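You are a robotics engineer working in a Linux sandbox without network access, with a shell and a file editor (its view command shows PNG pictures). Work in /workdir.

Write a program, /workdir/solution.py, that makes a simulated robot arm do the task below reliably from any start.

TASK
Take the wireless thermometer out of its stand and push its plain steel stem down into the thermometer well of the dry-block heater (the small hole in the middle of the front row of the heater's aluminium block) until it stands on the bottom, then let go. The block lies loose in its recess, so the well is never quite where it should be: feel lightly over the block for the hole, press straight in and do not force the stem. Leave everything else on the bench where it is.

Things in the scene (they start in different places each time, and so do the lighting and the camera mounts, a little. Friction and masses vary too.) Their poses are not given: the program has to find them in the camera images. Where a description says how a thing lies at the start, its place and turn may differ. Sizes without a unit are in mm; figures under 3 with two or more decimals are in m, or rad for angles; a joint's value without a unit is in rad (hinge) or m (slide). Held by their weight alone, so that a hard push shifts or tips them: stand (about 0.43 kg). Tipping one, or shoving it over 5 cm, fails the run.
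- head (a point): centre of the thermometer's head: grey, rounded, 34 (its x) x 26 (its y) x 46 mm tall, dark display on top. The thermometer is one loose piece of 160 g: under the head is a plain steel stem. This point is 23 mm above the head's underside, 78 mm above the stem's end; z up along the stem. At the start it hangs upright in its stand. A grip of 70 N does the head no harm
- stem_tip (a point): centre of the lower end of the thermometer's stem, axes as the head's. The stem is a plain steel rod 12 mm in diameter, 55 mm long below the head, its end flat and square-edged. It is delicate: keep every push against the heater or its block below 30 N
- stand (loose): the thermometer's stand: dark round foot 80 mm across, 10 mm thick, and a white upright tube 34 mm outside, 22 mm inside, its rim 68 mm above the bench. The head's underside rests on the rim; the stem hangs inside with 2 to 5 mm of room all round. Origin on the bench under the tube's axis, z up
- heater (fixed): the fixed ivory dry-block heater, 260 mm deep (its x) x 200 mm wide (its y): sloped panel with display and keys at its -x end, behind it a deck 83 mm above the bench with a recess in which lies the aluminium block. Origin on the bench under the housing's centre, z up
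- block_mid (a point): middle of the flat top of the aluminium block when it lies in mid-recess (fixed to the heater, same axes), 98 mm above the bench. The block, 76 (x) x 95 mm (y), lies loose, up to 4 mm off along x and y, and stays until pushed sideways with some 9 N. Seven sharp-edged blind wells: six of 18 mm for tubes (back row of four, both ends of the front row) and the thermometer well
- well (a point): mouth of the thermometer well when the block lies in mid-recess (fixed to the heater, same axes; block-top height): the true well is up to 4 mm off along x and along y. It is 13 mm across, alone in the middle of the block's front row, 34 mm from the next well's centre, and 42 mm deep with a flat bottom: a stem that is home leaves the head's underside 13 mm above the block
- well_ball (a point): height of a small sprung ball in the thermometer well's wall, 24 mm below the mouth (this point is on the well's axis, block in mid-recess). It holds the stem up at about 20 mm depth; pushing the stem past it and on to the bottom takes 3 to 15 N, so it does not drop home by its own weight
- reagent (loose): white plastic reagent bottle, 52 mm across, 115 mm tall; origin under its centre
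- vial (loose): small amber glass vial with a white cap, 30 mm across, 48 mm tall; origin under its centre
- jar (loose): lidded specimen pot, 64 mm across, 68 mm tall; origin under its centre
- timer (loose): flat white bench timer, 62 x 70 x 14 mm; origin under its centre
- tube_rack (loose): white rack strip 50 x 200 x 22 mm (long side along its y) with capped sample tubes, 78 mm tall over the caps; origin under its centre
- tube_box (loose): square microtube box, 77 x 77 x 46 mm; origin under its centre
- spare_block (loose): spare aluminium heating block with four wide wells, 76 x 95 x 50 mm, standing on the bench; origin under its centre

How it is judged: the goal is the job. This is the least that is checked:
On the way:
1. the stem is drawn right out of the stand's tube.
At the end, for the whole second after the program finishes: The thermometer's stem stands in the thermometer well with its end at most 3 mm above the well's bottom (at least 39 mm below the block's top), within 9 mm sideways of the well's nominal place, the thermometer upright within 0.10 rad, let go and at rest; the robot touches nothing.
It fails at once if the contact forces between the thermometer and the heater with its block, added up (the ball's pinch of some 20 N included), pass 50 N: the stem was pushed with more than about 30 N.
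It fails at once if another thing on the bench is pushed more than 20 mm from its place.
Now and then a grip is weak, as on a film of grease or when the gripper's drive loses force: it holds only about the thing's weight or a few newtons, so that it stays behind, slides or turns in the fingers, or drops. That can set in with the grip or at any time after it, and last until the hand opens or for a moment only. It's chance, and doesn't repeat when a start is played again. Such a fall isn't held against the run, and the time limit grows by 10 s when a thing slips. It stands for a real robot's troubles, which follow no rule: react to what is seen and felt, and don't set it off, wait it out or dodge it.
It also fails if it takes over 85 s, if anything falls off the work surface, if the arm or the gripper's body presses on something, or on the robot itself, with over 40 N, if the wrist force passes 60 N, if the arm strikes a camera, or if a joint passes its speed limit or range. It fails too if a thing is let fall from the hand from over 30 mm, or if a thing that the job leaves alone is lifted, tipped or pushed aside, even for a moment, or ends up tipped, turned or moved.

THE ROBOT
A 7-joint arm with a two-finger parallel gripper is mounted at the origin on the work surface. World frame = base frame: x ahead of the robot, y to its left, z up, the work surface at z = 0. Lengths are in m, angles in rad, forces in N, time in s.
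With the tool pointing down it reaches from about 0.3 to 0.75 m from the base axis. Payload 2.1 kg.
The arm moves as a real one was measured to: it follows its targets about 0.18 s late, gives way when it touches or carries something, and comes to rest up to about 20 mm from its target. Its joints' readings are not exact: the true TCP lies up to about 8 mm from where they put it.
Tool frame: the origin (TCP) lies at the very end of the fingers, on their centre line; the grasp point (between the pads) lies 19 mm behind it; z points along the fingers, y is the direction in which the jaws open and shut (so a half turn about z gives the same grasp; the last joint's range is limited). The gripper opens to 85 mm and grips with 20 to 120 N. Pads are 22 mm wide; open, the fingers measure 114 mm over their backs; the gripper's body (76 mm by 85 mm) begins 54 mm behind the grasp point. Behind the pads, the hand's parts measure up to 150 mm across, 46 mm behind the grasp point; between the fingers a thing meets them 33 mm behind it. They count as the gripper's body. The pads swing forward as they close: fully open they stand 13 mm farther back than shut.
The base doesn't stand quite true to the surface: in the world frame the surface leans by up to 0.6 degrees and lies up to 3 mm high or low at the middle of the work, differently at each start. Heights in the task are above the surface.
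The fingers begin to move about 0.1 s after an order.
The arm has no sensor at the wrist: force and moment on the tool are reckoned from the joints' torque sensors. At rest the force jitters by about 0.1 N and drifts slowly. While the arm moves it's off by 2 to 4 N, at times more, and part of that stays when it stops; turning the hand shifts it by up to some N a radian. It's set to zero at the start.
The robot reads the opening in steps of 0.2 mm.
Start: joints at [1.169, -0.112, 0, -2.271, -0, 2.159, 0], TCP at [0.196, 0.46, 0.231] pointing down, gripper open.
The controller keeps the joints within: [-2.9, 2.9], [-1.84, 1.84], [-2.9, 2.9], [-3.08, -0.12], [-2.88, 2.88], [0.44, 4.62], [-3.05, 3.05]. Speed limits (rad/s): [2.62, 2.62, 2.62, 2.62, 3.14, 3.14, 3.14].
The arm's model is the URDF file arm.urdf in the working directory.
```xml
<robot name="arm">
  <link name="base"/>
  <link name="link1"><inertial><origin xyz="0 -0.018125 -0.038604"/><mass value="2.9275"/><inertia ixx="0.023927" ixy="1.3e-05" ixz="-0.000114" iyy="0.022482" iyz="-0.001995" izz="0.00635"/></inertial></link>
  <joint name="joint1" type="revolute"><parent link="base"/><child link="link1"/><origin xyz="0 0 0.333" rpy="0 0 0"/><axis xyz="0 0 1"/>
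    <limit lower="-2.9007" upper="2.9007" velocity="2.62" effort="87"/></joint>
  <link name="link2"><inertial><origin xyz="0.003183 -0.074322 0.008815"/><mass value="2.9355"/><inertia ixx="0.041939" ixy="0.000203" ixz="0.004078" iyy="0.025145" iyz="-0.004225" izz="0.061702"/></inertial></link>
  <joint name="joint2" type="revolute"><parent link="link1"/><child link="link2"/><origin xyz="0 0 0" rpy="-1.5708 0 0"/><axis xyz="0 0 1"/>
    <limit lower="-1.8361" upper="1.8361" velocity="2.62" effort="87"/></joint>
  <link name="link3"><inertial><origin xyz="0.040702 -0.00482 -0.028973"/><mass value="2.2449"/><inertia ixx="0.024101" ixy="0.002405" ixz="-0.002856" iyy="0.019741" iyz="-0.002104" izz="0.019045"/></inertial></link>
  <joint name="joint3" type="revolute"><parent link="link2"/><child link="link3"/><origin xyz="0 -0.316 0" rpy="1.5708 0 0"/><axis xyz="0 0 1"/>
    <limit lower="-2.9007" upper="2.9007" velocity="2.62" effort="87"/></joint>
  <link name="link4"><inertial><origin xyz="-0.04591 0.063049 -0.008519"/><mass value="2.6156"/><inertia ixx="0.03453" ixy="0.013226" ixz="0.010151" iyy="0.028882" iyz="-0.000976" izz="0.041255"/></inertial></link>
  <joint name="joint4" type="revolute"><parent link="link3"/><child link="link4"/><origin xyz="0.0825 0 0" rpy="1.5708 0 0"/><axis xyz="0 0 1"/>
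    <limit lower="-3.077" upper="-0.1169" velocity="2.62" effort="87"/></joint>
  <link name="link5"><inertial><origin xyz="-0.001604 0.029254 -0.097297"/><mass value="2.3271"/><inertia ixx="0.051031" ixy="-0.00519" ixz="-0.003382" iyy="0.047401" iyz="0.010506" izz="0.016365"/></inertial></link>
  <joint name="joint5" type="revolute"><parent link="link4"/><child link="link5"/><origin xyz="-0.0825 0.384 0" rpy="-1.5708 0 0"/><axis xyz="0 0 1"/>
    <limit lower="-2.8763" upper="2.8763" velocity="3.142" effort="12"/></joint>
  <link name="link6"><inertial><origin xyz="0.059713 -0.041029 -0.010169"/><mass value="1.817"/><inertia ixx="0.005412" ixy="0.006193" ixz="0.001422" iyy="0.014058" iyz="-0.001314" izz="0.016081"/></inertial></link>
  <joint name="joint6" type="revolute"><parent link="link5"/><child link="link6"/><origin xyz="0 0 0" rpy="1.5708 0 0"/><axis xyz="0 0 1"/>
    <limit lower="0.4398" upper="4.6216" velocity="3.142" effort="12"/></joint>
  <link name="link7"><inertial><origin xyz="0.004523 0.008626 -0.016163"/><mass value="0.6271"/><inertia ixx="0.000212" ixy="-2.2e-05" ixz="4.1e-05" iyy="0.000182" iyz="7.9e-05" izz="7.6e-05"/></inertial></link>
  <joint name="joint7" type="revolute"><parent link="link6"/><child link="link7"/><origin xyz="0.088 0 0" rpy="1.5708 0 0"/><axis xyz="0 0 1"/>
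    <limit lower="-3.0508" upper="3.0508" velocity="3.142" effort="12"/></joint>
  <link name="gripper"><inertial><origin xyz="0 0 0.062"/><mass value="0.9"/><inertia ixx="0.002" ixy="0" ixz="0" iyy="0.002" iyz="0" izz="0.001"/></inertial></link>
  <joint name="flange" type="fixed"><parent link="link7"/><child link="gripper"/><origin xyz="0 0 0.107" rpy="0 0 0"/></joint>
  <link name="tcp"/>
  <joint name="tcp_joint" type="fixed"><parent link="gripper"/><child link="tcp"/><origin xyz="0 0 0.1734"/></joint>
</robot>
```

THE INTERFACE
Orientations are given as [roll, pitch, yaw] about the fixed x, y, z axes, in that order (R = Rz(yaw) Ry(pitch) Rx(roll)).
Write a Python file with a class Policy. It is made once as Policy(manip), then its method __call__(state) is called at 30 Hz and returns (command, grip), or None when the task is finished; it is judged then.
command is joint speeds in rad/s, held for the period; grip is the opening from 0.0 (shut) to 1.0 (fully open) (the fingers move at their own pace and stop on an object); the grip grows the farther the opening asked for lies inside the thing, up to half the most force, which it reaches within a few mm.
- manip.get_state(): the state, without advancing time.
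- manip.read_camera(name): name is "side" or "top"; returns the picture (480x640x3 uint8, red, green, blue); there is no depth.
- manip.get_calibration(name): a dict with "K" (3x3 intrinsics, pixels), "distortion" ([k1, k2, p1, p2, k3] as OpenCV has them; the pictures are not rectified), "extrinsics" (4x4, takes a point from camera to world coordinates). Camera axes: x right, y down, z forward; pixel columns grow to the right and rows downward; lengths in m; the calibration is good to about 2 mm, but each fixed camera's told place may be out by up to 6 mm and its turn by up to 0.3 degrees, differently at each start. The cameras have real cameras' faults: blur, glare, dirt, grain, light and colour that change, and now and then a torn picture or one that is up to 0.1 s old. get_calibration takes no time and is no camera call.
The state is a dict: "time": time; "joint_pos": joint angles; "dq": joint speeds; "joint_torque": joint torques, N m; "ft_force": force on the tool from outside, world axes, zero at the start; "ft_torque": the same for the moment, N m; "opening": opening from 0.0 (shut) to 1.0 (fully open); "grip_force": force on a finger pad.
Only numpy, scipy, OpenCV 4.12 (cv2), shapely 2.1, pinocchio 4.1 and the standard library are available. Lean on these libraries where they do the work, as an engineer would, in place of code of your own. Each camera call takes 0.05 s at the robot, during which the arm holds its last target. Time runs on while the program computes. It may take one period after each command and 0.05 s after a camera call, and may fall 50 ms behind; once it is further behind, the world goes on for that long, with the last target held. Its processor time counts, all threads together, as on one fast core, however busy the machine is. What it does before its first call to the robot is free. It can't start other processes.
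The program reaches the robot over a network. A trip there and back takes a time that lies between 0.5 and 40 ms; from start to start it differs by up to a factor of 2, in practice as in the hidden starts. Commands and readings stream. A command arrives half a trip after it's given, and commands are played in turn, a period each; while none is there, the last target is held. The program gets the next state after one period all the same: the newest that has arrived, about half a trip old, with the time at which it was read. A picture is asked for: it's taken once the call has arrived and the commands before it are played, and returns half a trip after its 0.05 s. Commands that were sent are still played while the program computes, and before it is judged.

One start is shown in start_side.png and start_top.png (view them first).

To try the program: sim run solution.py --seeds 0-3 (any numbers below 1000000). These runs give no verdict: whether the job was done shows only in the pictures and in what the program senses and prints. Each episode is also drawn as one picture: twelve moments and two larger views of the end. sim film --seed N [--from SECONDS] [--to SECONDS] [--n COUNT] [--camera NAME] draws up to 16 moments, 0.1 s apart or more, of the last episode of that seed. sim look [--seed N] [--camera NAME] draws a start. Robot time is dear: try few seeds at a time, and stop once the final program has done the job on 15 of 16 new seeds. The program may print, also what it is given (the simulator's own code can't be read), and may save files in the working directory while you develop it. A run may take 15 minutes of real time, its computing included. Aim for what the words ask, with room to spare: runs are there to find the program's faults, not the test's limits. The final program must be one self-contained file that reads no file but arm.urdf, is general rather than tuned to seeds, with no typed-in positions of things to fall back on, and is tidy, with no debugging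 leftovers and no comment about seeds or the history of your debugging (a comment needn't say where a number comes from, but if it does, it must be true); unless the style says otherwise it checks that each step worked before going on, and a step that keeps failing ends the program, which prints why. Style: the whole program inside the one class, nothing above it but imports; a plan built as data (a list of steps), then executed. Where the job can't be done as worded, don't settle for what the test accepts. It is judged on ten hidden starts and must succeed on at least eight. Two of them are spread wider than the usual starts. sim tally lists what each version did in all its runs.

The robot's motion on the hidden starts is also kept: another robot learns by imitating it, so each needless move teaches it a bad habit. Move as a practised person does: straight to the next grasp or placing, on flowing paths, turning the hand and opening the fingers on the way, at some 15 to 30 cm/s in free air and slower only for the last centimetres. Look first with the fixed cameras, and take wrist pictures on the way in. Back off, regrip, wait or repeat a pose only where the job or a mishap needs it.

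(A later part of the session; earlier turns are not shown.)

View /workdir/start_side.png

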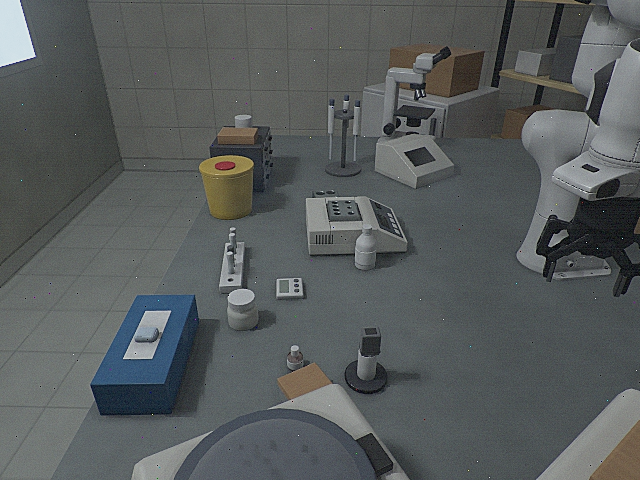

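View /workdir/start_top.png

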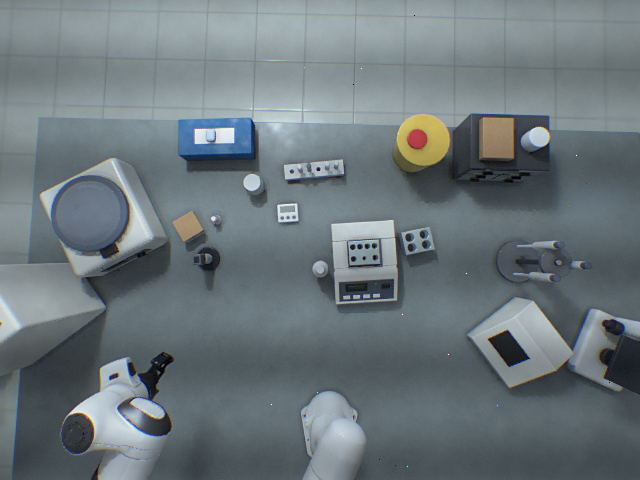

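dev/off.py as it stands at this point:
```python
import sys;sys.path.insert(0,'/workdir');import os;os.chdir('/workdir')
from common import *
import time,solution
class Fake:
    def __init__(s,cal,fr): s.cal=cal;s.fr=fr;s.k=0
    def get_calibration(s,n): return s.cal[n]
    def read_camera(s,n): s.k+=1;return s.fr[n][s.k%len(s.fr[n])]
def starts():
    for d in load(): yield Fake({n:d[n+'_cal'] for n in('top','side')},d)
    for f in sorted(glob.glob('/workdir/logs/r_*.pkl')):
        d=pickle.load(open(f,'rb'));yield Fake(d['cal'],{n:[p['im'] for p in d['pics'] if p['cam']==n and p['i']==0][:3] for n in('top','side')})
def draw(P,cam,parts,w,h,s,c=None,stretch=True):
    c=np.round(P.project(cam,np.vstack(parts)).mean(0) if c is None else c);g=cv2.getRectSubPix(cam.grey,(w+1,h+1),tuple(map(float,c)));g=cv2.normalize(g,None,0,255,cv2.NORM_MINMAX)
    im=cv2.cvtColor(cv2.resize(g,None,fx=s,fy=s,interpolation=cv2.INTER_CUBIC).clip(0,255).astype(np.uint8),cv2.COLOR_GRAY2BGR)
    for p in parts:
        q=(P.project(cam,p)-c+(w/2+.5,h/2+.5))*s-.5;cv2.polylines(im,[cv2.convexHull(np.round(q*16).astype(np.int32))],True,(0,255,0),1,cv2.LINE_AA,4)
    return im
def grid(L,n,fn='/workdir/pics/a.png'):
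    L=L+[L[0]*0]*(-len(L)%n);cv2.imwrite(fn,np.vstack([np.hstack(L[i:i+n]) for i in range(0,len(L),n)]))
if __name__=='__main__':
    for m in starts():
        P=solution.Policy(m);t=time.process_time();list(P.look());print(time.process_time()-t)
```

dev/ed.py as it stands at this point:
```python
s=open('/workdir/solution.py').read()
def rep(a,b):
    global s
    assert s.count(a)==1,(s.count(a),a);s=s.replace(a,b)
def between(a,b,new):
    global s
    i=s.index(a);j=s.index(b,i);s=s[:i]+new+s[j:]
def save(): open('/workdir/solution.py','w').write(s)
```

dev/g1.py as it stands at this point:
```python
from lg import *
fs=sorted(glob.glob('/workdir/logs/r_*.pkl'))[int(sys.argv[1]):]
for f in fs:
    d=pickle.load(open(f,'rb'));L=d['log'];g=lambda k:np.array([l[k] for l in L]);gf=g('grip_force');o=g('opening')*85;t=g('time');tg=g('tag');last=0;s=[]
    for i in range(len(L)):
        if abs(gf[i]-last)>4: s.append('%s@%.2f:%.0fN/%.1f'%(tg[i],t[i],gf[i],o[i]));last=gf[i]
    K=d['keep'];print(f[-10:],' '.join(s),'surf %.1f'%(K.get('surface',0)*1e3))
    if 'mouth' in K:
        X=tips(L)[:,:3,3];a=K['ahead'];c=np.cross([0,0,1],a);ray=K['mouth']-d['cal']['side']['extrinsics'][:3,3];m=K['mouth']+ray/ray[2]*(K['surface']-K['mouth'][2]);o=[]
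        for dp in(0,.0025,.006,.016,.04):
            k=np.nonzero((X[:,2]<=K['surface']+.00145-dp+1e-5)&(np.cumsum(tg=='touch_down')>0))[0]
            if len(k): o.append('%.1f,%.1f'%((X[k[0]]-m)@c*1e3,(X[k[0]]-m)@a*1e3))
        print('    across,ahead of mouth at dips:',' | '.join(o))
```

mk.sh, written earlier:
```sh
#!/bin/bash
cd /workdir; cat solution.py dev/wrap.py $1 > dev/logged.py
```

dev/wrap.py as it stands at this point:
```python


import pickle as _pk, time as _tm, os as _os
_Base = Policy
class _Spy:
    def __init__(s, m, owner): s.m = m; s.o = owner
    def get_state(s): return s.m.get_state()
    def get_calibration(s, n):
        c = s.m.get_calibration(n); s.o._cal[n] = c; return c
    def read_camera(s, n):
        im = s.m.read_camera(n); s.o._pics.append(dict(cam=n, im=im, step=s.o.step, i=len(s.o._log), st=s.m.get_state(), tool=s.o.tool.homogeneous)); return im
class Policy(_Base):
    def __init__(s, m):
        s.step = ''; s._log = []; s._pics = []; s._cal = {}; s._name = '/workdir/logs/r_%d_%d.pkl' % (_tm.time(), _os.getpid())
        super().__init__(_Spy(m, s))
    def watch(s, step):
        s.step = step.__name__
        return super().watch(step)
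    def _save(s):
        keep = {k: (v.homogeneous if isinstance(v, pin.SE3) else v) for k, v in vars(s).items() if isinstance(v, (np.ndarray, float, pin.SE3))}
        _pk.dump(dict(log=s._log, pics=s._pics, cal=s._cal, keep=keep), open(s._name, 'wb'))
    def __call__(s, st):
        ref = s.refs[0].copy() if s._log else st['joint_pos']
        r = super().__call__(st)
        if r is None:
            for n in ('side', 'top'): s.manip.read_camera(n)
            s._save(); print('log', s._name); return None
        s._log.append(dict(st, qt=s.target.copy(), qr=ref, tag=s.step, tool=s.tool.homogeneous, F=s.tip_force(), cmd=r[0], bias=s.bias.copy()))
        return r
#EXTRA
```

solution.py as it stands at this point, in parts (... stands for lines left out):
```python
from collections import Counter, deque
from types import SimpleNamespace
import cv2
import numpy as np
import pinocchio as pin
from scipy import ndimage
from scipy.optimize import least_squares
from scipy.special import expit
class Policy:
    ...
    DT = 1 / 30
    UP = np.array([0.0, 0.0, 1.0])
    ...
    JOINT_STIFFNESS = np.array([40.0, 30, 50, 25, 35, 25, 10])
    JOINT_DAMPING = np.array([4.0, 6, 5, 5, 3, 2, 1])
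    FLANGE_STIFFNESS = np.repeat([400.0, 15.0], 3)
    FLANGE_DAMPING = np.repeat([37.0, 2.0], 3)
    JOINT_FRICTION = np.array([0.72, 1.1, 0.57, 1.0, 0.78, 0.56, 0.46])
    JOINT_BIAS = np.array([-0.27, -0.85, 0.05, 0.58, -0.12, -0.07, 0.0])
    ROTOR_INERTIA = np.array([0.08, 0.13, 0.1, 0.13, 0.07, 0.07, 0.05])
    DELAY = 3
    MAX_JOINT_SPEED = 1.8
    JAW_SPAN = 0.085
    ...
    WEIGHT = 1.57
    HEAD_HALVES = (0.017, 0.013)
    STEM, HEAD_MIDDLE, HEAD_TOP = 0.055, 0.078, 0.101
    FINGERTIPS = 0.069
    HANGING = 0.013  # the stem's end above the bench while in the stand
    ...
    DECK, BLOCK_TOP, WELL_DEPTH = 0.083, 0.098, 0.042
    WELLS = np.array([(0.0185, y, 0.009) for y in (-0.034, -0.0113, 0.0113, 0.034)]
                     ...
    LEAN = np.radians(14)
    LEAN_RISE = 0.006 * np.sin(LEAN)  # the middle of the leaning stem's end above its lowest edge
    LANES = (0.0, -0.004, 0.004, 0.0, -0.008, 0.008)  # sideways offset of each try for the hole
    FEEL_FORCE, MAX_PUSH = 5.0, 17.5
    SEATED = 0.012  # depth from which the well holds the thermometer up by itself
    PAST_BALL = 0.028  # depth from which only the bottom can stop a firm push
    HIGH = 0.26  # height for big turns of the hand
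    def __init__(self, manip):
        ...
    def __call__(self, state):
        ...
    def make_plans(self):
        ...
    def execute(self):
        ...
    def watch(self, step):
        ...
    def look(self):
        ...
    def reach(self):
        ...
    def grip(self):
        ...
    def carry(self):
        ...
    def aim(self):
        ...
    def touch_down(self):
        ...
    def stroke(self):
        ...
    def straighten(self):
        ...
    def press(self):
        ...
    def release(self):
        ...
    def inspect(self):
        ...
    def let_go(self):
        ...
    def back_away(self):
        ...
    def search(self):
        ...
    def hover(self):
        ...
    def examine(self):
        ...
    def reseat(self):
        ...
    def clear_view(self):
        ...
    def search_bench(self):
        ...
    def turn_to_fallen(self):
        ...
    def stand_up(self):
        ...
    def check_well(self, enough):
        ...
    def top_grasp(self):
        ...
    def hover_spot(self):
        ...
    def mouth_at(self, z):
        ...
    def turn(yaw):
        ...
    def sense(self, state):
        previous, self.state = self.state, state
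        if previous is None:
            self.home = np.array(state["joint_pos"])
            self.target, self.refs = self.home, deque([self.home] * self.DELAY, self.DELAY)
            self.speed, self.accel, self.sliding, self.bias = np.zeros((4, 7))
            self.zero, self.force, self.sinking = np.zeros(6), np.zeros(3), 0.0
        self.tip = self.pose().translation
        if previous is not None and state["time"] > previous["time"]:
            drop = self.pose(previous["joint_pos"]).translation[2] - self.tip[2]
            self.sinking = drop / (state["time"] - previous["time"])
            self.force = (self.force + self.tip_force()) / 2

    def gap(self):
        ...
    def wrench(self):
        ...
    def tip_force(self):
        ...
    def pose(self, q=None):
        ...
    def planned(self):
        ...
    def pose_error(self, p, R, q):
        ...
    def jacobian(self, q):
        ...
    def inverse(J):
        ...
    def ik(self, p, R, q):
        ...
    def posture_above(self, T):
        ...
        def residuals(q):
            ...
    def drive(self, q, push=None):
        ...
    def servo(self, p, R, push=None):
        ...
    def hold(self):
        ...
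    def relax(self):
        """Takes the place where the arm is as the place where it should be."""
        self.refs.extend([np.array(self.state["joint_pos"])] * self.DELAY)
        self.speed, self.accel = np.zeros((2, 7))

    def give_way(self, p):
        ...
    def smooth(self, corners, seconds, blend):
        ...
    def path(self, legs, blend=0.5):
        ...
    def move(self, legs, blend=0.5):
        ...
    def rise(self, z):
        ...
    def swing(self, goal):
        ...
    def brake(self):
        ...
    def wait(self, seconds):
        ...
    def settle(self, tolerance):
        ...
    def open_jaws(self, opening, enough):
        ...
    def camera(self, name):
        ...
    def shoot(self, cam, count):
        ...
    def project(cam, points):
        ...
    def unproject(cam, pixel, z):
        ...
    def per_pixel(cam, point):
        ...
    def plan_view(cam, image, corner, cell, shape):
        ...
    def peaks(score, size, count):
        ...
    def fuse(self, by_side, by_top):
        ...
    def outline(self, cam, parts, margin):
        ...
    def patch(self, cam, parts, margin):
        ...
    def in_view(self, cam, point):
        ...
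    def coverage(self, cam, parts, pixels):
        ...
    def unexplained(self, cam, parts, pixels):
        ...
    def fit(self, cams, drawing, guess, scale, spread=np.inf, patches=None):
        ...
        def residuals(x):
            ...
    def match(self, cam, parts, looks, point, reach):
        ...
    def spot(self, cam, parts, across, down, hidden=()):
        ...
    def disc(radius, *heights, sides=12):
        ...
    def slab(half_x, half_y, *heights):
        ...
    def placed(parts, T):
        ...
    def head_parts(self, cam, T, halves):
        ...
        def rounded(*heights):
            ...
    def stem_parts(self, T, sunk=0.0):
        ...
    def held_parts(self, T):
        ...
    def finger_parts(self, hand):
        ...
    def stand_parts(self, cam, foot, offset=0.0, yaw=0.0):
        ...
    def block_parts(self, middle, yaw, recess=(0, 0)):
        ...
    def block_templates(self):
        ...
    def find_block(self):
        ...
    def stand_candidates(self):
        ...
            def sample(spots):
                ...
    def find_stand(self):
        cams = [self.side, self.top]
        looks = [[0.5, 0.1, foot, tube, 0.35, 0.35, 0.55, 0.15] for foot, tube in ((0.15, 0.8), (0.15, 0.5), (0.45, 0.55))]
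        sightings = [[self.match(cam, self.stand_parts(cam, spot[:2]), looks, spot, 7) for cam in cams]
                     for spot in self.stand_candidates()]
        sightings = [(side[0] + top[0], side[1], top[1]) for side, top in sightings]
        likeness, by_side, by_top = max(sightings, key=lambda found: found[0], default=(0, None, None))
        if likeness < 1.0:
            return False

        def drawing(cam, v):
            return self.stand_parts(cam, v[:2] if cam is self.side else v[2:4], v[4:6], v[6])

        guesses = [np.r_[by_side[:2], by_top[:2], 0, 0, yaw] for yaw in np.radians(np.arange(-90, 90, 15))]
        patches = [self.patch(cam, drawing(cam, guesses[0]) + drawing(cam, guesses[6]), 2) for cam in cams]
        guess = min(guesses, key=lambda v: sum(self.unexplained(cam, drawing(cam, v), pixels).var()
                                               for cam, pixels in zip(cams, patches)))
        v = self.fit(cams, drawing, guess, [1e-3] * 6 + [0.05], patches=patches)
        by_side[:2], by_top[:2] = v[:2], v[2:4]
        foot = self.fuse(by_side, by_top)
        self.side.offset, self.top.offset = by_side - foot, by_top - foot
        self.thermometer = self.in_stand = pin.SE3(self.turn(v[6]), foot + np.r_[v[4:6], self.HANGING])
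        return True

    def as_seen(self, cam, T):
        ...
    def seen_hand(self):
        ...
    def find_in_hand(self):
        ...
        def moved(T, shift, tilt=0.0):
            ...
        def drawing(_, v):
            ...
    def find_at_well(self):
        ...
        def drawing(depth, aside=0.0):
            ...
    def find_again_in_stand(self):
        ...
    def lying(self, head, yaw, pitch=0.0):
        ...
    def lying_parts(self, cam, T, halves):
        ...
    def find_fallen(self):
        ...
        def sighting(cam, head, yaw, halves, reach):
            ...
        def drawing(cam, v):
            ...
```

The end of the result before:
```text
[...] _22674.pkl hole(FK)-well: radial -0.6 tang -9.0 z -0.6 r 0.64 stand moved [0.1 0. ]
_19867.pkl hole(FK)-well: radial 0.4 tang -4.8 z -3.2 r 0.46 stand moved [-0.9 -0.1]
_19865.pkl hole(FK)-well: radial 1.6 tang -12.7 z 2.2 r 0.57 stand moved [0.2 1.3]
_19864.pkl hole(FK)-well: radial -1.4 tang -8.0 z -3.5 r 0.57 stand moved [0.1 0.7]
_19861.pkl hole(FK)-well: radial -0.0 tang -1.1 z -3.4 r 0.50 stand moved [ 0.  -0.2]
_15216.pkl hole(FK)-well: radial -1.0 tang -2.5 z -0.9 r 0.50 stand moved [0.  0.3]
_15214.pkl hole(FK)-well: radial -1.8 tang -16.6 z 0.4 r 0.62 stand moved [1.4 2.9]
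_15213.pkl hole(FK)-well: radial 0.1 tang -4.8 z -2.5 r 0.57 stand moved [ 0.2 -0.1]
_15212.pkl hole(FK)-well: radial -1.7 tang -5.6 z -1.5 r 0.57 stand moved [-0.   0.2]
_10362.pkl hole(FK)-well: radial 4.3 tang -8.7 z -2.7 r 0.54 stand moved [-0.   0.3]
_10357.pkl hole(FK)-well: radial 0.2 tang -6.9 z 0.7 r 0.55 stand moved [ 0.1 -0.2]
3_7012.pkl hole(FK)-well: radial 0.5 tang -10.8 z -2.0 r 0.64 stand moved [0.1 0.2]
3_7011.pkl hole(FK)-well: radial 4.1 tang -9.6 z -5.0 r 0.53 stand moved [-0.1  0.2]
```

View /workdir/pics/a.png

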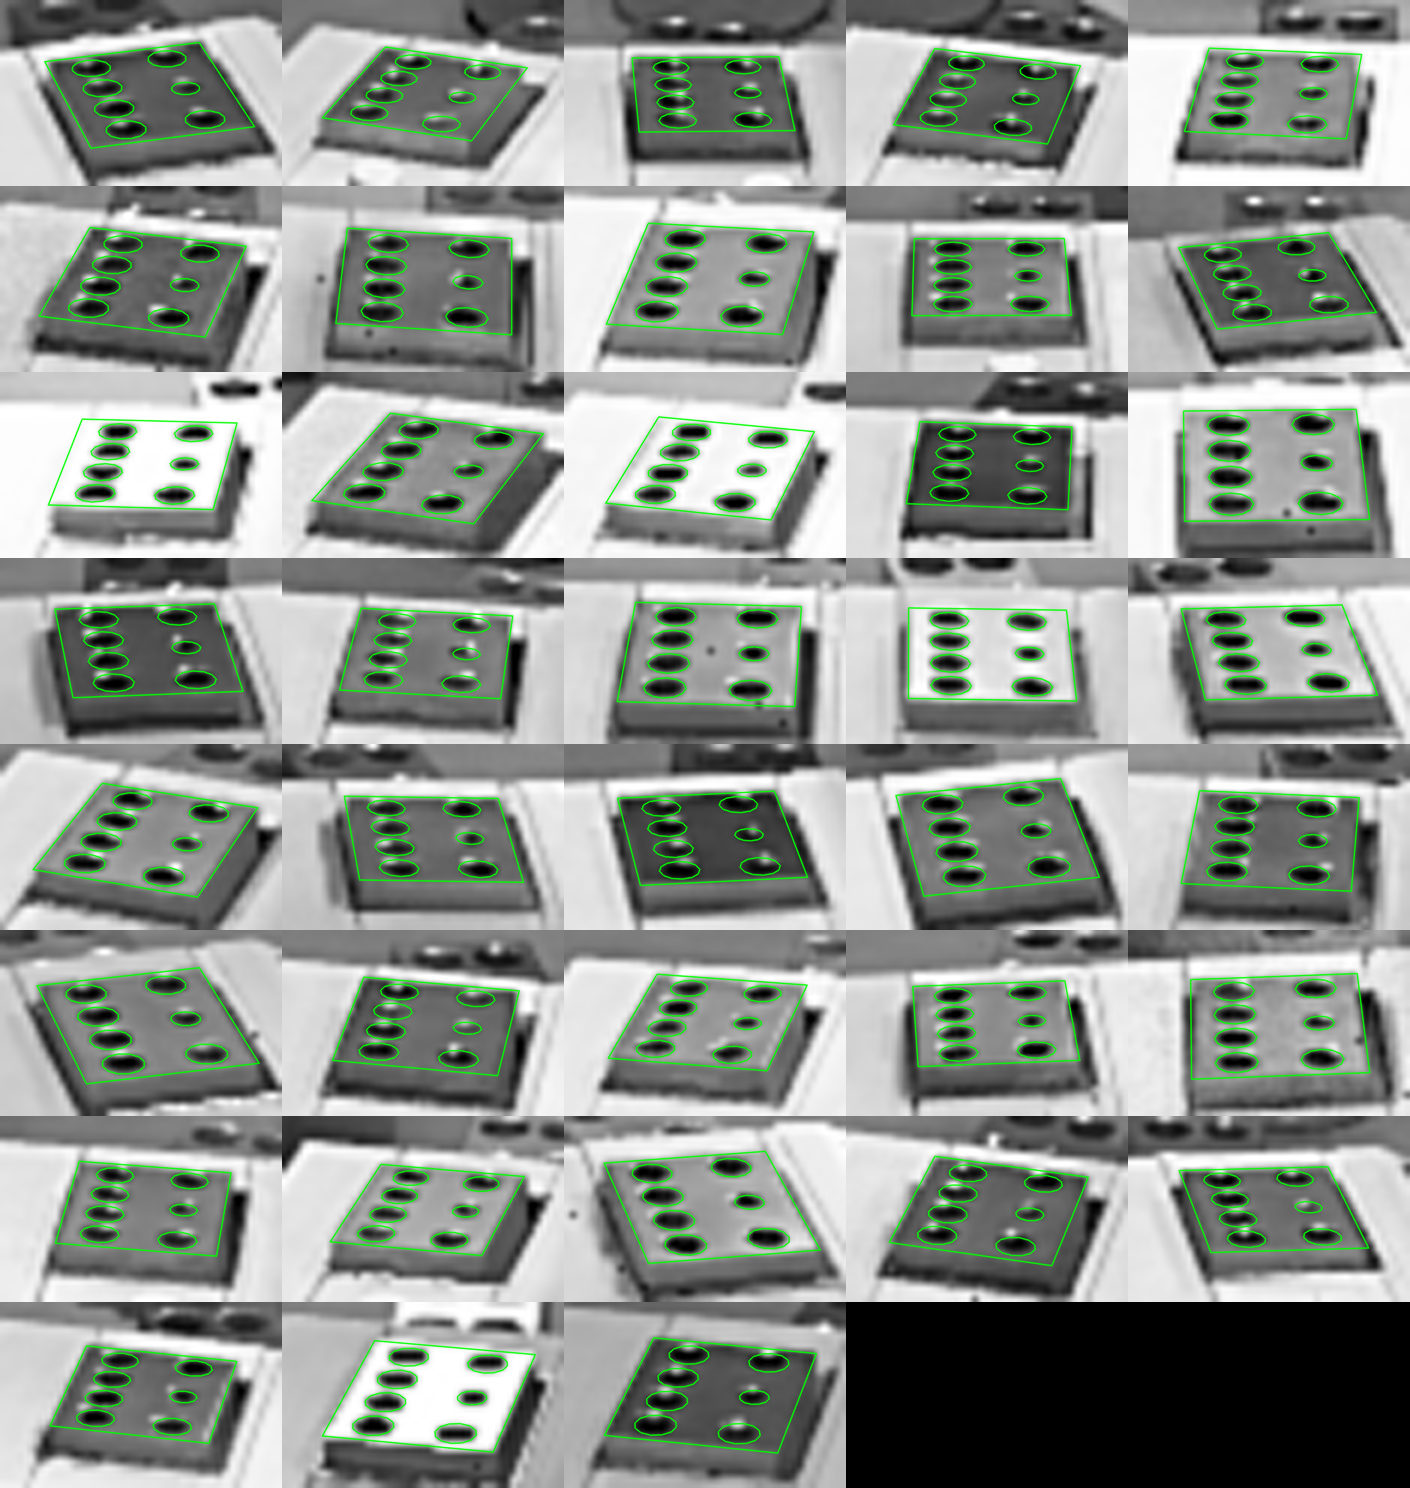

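```bash
cd /workdir/dev; cat > o7.py <<'E'
from off import *
class P2(solution.Policy):
    def match(s,*a):
        r=super().match(*a);s.ms.append((r,a));return r
    def fit(s,cams,drawing,guess,*a,**k):
        v=super().fit(cams,drawing,guess,*a,**k);s.last=[drawing(c,v) for c in cams];return v
A=[];seen=set()
for m in starts():
    key=m.cal['top']['extrinsics'][0,3]
    if key in seen: continue
    seen.add(key)
    P=P2(m);P.ms=[]
    for c in(P.side,P.top): P.shoot(c,3)
    P.find_stand();M=P.ms
    S=sorted([(a[0][0]+b[0][0],a[0][0],b[0][0],np.linalg.norm(a[0][1]-P.thermometer.translation)<.035,a[0][1][:2].round(2)) for a,b in zip(M[::2],M[1::2])],key=lambda x:-x[0])
    t=[x for x in S if x[3]][0];f=([x for x in S if not x[3]]+[(0,0,0,0,0)])[0]
    print(len(A),'true %.2f+%.2f false %.2f+%.2f'%(t[1],t[2],f[1],f[2]),f[4],'<<<' if t[0]-f[0]<.45 else '')
    a=draw(P,P.side,P.last[0][3:],44,76,3);b=draw(P,P.top,P.last[1][5:],26,26,5);im=np.zeros((231+135,135,3),np.uint8);im[:231]=a;im[231:]=b;cv2.putText(im,str(len(A)),(2,14),0,.5,(0,0,255));A.append(im)
grid(A,11)
E
OMP_NUM_THREADS=1 python3 o7.py
```

View /workdir/pics/a.png

```text
0 true 0.79+0.77 false 0.44+0.39 [ 0.24 -0.53] 
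1 true 0.83+0.45 false 0.51+0.23 [ 0.68 -0.3 ] 
2 true 0.88+0.83 false 0.60+0.27 [0.53 0.54] 
3 true 0.89+0.77 false 0.56+0.38 [0.53 0.56] 
4 true 0.86+0.71 false 0.29+0.40 [ 0.24 -0.52] 
5 true 0.83+0.87 false 0.16+0.20 [ 0.45 -0.43] 
6 true 0.84+0.89 false 0.51+0.25 [ 0.4  -0.01] 
7 true 0.80+0.82 false 0.35+0.36 [ 0.24 -0.53] 
8 true 0.51+0.83 false 0.44+0.25 [0.57 0.08] 
9 true 0.79+0.75 false 0.41+0.35 [ 0.25 -0.51] 
10 true 0.62+0.89 false 0.43+0.37 [ 0.26 -0.53] 
11 true 0.80+0.80 false 0.59+0.40 [0.66 0.43] 
12 true 0.48+0.85 false 0.56+0.40 [ 0.25 -0.53] <<<
13 true 0.87+0.29 false 0.50+0.62 [0.65 0.45] <<<
14 true 0.82+0.70 false 0.61+0.55 [0.61 0.42] <<<
15 true 0.83+0.85 false 0.60+0.24 [ 0.62 -0.47] 
16 true 0.79+0.80 false 0.36+0.41 [ 0.24 -0.52] 
17 true 0.54+0.88 false 0.60+0.33 [ 0.24 -0.53] 
18 true 0.67+0.95 false 0.59+0.32 [0.79 0.29] 
19 true 0.55+0.92 false 0.62+0.41 [ 0.25 -0.54] <<<
20 true 0.75+0.84 false 0.45+0.50 [0.58 0.41] 
21 true 0.82+0.84 false 0.46+0.38 [ 0.25 -0.53] 
22 true 0.88+0.78 false 0.54+0.40 [0.52 0.55] 
23 true 0.83+0.75 false 0.35+0.42 [ 0.24 -0.53] 
24 true 0.67+0.85 false 0.55+0.21 [0.63 0.2 ] 
25 true 0.68+0.64 false 0.40+0.37 [ 0.24 -0.53] 
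26 true 0.84+0.65 false 0.34+0.37 [ 0.24 -0.53] 
27 true 0.80+0.90 false 0.44+0.40 [ 0.24 -0.51] 
28 true 0.64+0.82 false 0.49+0.43 [ 0.24 -0.55] 
29 true 0.76+0.80 false 0.34+0.36 [ 0.24 -0.53] 
30 true 0.82+0.78 false 0.32+0.20 [ 0.31 -0.23] 
31 true 0.81+0.76 false 0.37+0.43 [ 0.23 -0.56] 
32 true 0.54+0.87 false 0.63+0.42 [ 0.24 -0.55] <<<
33 true 0.75+0.84 false 0.42+0.41 [ 0.24 -0.52] 
34 true 0.85+0.51 false 0.54+0.24 [0.52 0.56] 
35 true 0.74+0.83 false 0.54+0.39 [ 0.25 -0.53] 
36 true 0.33+0.87 false 0.49+0.39 [ 0.25 -0.53] <<<
37 true 0.87+0.59 false 0.53+0.20 [0.52 0.55]
```

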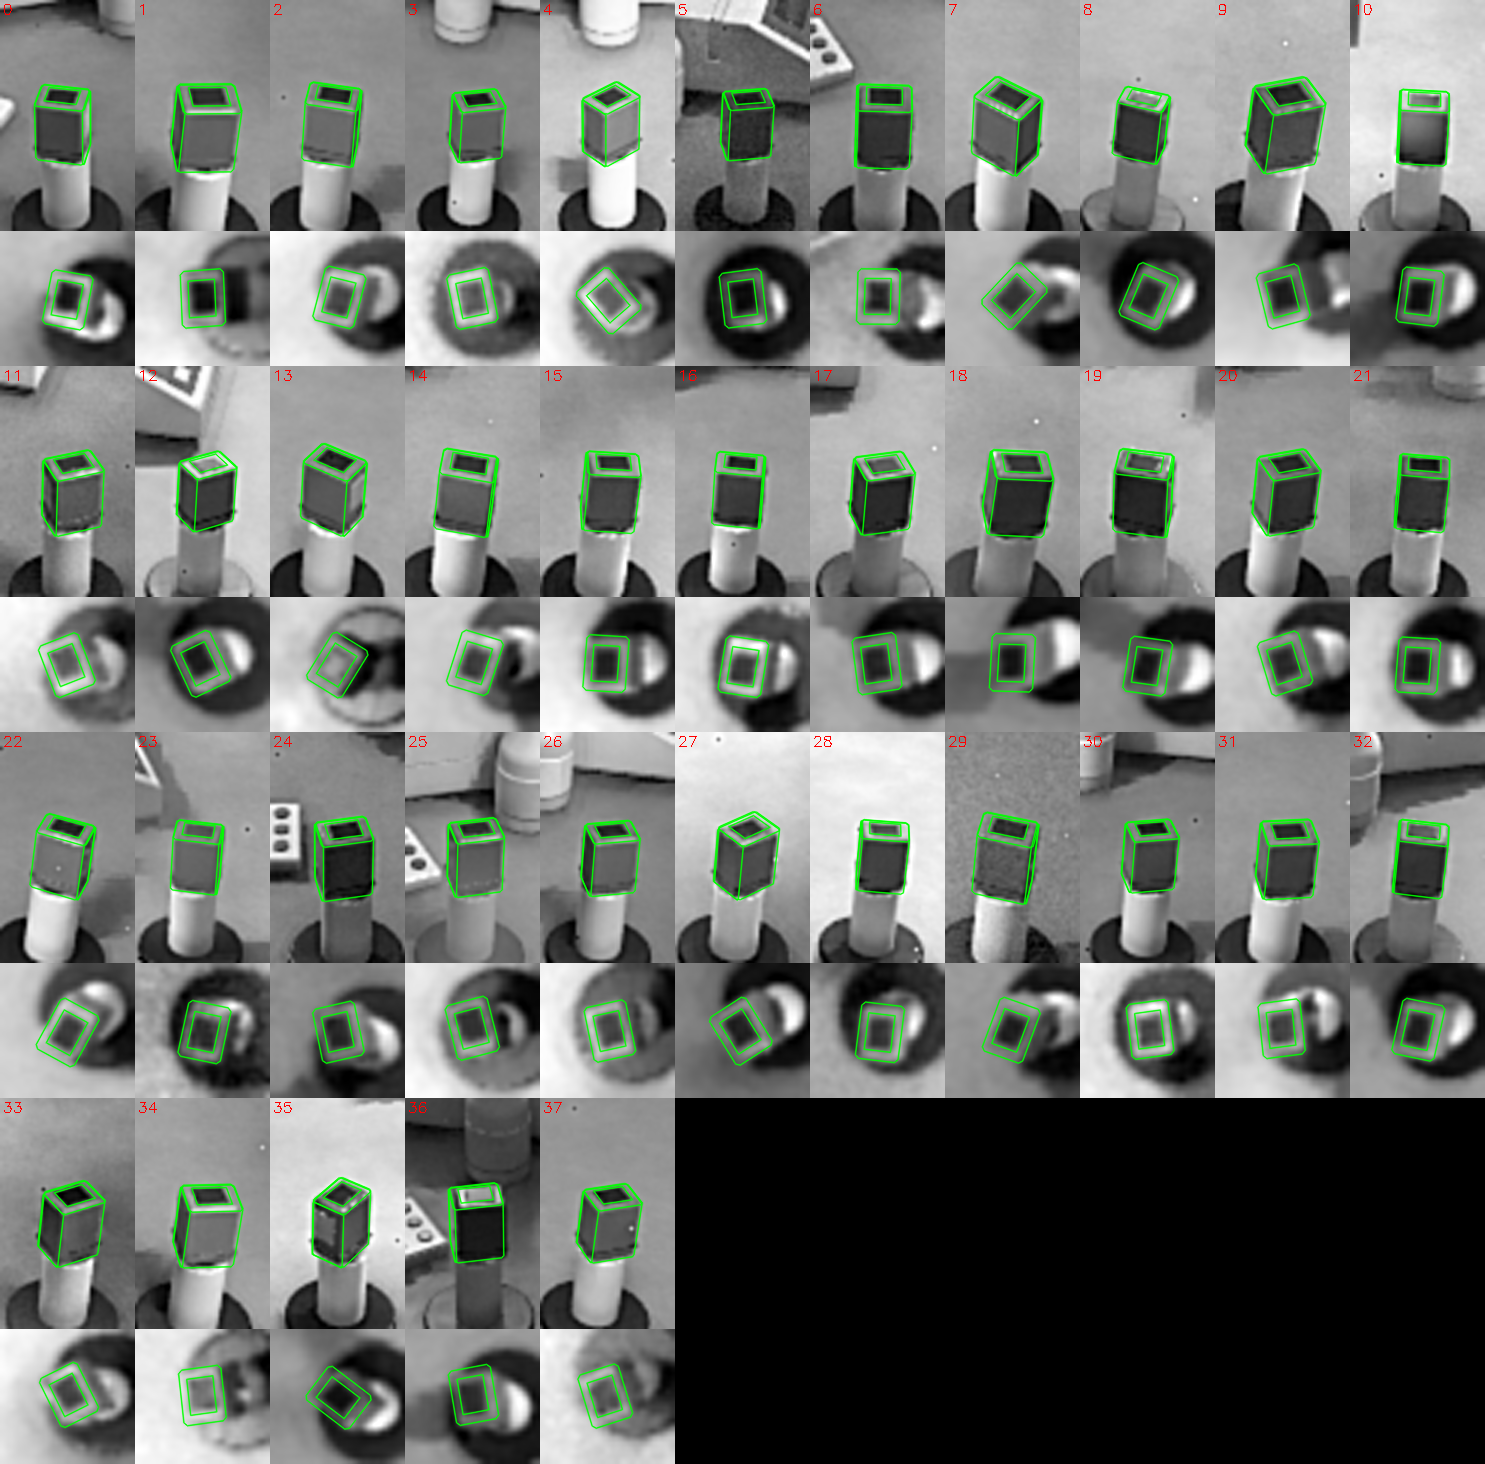

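```bash
cd /workdir/dev; python3 - <<'E'
from ed import *
between("        looks = [[0.5, 0.1, foot, tube","        sightings = [[self.match",'''        looks = [[0.5, 0.1, 0.15, 0.8, 0.35, 0.35, 0.55, 0.15],  # lit from the front
                 [0.5, 0.1, 0.15, 0.45, 0.25, 0.25, 0.5, 0.15],  # dim
                 [0.6, 0.2, 0.62, 0.42, 0.15, 0.15, 0.65, 0.5]]  # glare on the level faces
''')
rep("[(side[0] + top[0], side[1], top[1]) for side, top in sightings]","[(side[0] ** 3 + top[0] ** 3, side[1], top[1]) for side, top in sightings]")
rep("if likeness < 1.0:","if likeness < 0.45:")
rep("    DELAY = 3\n","    DELAY = 3\n    # In logged runs the hand was steadily farther round the base axis than the readings said.\n    READING_ERROR = np.array([0.012, 0, 0, 0, 0, 0, 0])\n")
rep('''        previous, self.state = self.state, state
''','''        state = {**state, "joint_pos": state["joint_pos"] + self.READING_ERROR}
        previous, self.state = self.state, state
''')
rep('self.home = np.array(state["joint_pos"])','self.home = state["joint_pos"]')
rep('[np.array(self.state["joint_pos"])] * self.DELAY','[self.state["joint_pos"]] * self.DELAY')
save()
w=open('wrap.py').read().replace("s._log.append(dict(st, qt","s._log.append(dict(s.state, qt");open('wrap.py','w').write(w)
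E
sed -i 's/S=sorted(\[(a\[0\]\[0\]+b\[0\]\[0\]/S=sorted([(a[0][0]**3+b[0][0]**3/; s/print(len(A),.true.*/print(len(A),"%.2f %.2f"%(t[0],f[0]),P.thermometer.translation[:2].round(3),end=" | ")/' o7.py; OMP_NUM_THREADS=1 python3 o7.py; echo; cd ..; dev/mk.sh; sim run dev/logged.py --seeds 10-12,14-16 | cut -c1-150 | grep -v 'drawn\|printed'; cd dev; python3 g1.py -6
```

```text
0 0.93 0.21 [0.6   0.268] | 1 0.68 0.22 [0.47  0.392] | 2 1.23 0.26 [0.46 0.29] | 3 1.22 0.20 [0.496 0.18 ] | 4 1.03 0.24 [0.542 0.216] | 5 1.25 0.19 [0.51  0.146] | 6 1.38 0.11 [0.578 0.345] | 7 1.05 0.27 [0.454 0.364] | 8 0.90 0.17 [0.429 0.156] | 9 1.07 0.18 [0.37  0.412] | 10 1.01 0.20 [0.465 0.244] | 11 0.98 0.24 [0.55  0.285] | 12 0.98 0.28 [0.49  0.222] | 13 0.70 0.26 [0.509 0.301] | 14 0.90 0.35 [0.417 0.35 ] | 15 1.33 0.17 [0.456 0.289] | 16 1.09 0.23 [0.501 0.226] | 17 0.94 0.31 [0.42  0.316] | 18 1.24 0.21 [0.375 0.383] | 19 0.97 0.35 [0.534 0.334] | 20 1.06 0.22 [0.457 0.297] | 21 1.28 0.17 [0.499 0.252] | 22 1.18 0.22 [0.374 0.267] | 23 1.01 0.22 [0.473 0.202] | 24 1.00 0.23 [0.584 0.304] | 25 0.70 0.21 [0.554 0.258] | 26 0.88 0.22 [0.466 0.205] | 27 1.28 0.20 [0.399 0.286] | 28 0.98 0.19 [0.397 0.172] | 29 0.90 0.21 [0.417 0.355] | 30 1.08 0.06 [0.454 0.198] | 31 1.00 0.26 [0.425 0.291] | 32 0.85 0.36 [0.441 0.251] | 33 0.99 0.23 [0.494 0.298] | 34 0.76 0.22 [0.454 0.349] | 35 1.02 0.25 [0.528 0.274] | 36 1.01 0.20 [0.598 0.28 ] | 37 0.93 0.23 [0.403 0.237] | 
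seed 10: ran (15.68 s, 0.71 s of it while the program computed)
  peaks (forces smoothed over 0.04 s; joint_speed as a share of its limit): {'wrist_N': 9.1, 'joint_speed': 0.23}
    The thermometer stands in its well.
    log /workdir/logs/r_1799221013_3344.pkl
seed 11: ran (18.01 s, 0.72 s of it while the program computed)
  peaks (forces smoothed over 0.04 s; joint_speed as a share of its limit): {'wrist_N': 22.98, 'joint_speed': 0.27}
    14.6 s, press: push ended at an odd depth
    The thermometer stands in its well.
    log /workdir/logs/r_1799221013_3342.pkl
seed 12: ran (15.13 s, 0.66 s of it while the program computed)
  peaks (forces smoothed over 0.04 s; joint_speed as a share of its limit): {'wrist_N': 5.58, 'joint_speed': 0.26}
    The thermometer stands in its well.
    log /workdir/logs/r_1799221013_3340.pkl
seed 14: ran (15.54 s, 0.8 s of it while the program computed)
  peaks (forces smoothed over 0.04 s; joint_speed as a share of its limit): {'wrist_N': 7.55, 'joint_speed': 0.24}
    The thermometer stands in its well.
    log /workdir/logs/r_1799221012_3343.pkl
seed 15: ran (15.13 s, 0.42 s of it while the program computed)
  peaks (forces smoothed over 0.04 s; joint_speed as a share of its limit): {'wrist_N': 7.62, 'joint_speed': 0.3}
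    The thermometer stands in its well.
    log /workdir/logs/r_1799221065_5675.pkl
seed 16: ran (14.46 s, 0.58 s of it while the program computed)
  peaks (forces smoothed over 0.04 s; joint_speed as a share of its limit): {'wrist_N': 7.34, 'joint_speed': 0.29}
    The thermometer stands in its well.
    log /workdir/logs/r_1799221065_5678.pkl
6 run
2_3343.pkl carry@4.30:59N/25.9 release@12.84:0N/29.4 surf 98.2
    across,ahead of mouth at dips: 0.7,-10.1 | 0.1,-2.5 | -0.1,-2.3 | 1.8,-3.1 | 3.1,-3.4
3_3340.pkl carry@4.27:45N/25.3 carry@4.30:59N/25.1 release@12.43:0N/28.7 surf 98.7
    across,ahead of mouth at dips: 0.6,-10.1 | -1.1,1.0 | -1.4,2.1 | 0.1,1.8 | 1.4,1.4
3_3342.pkl carry@4.07:48N/25.3 carry@4.10:58N/25.3 carry@4.27:65N/24.8 carry@4.33:37N/25.3 carry@4.37:30N/25.5 carry@4.47:26N/25.5 touch_down@9.60:59N/25.3 stroke@9.87:63N/25.3 straighten@10.50:59N/25.3 release@15.30:2N/28.7 surf 89.3
    across,ahead of mouth at dips: 0.6,-16.5 | 2.5,-12.8 | 2.4,-13.0 | 2.1,-14.1
3_3344.pkl carry@3.91:54N/25.5 carry@3.98:58N/25.3 release@12.95:0N/28.9 surf 94.4
    across,ahead of mouth at dips: 0.4,-11.4 | -0.7,1.6 | -1.4,2.7 | 0.3,2.6 | 1.4,2.3
5_5675.pkl carry@4.14:44N/25.3 carry@4.17:60N/25.1 release@12.44:0N/28.7 surf 94.6
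    across,ahead of mouth at dips: 0.4,-10.9 | -1.5,0.4 | -2.0,2.1 | -0.6,1.0 | 0.6,0.5
5_5678.pkl carry@3.38:47N/25.3 carry@3.41:59N/25.3 release@11.77:0N/28.7 surf 99.7
    across,ahead of mouth at dips: 0.4,-10.4 | -0.7,0.9 | -0.7,1.3 | 0.6,0.4 | 1.3,0.1
```

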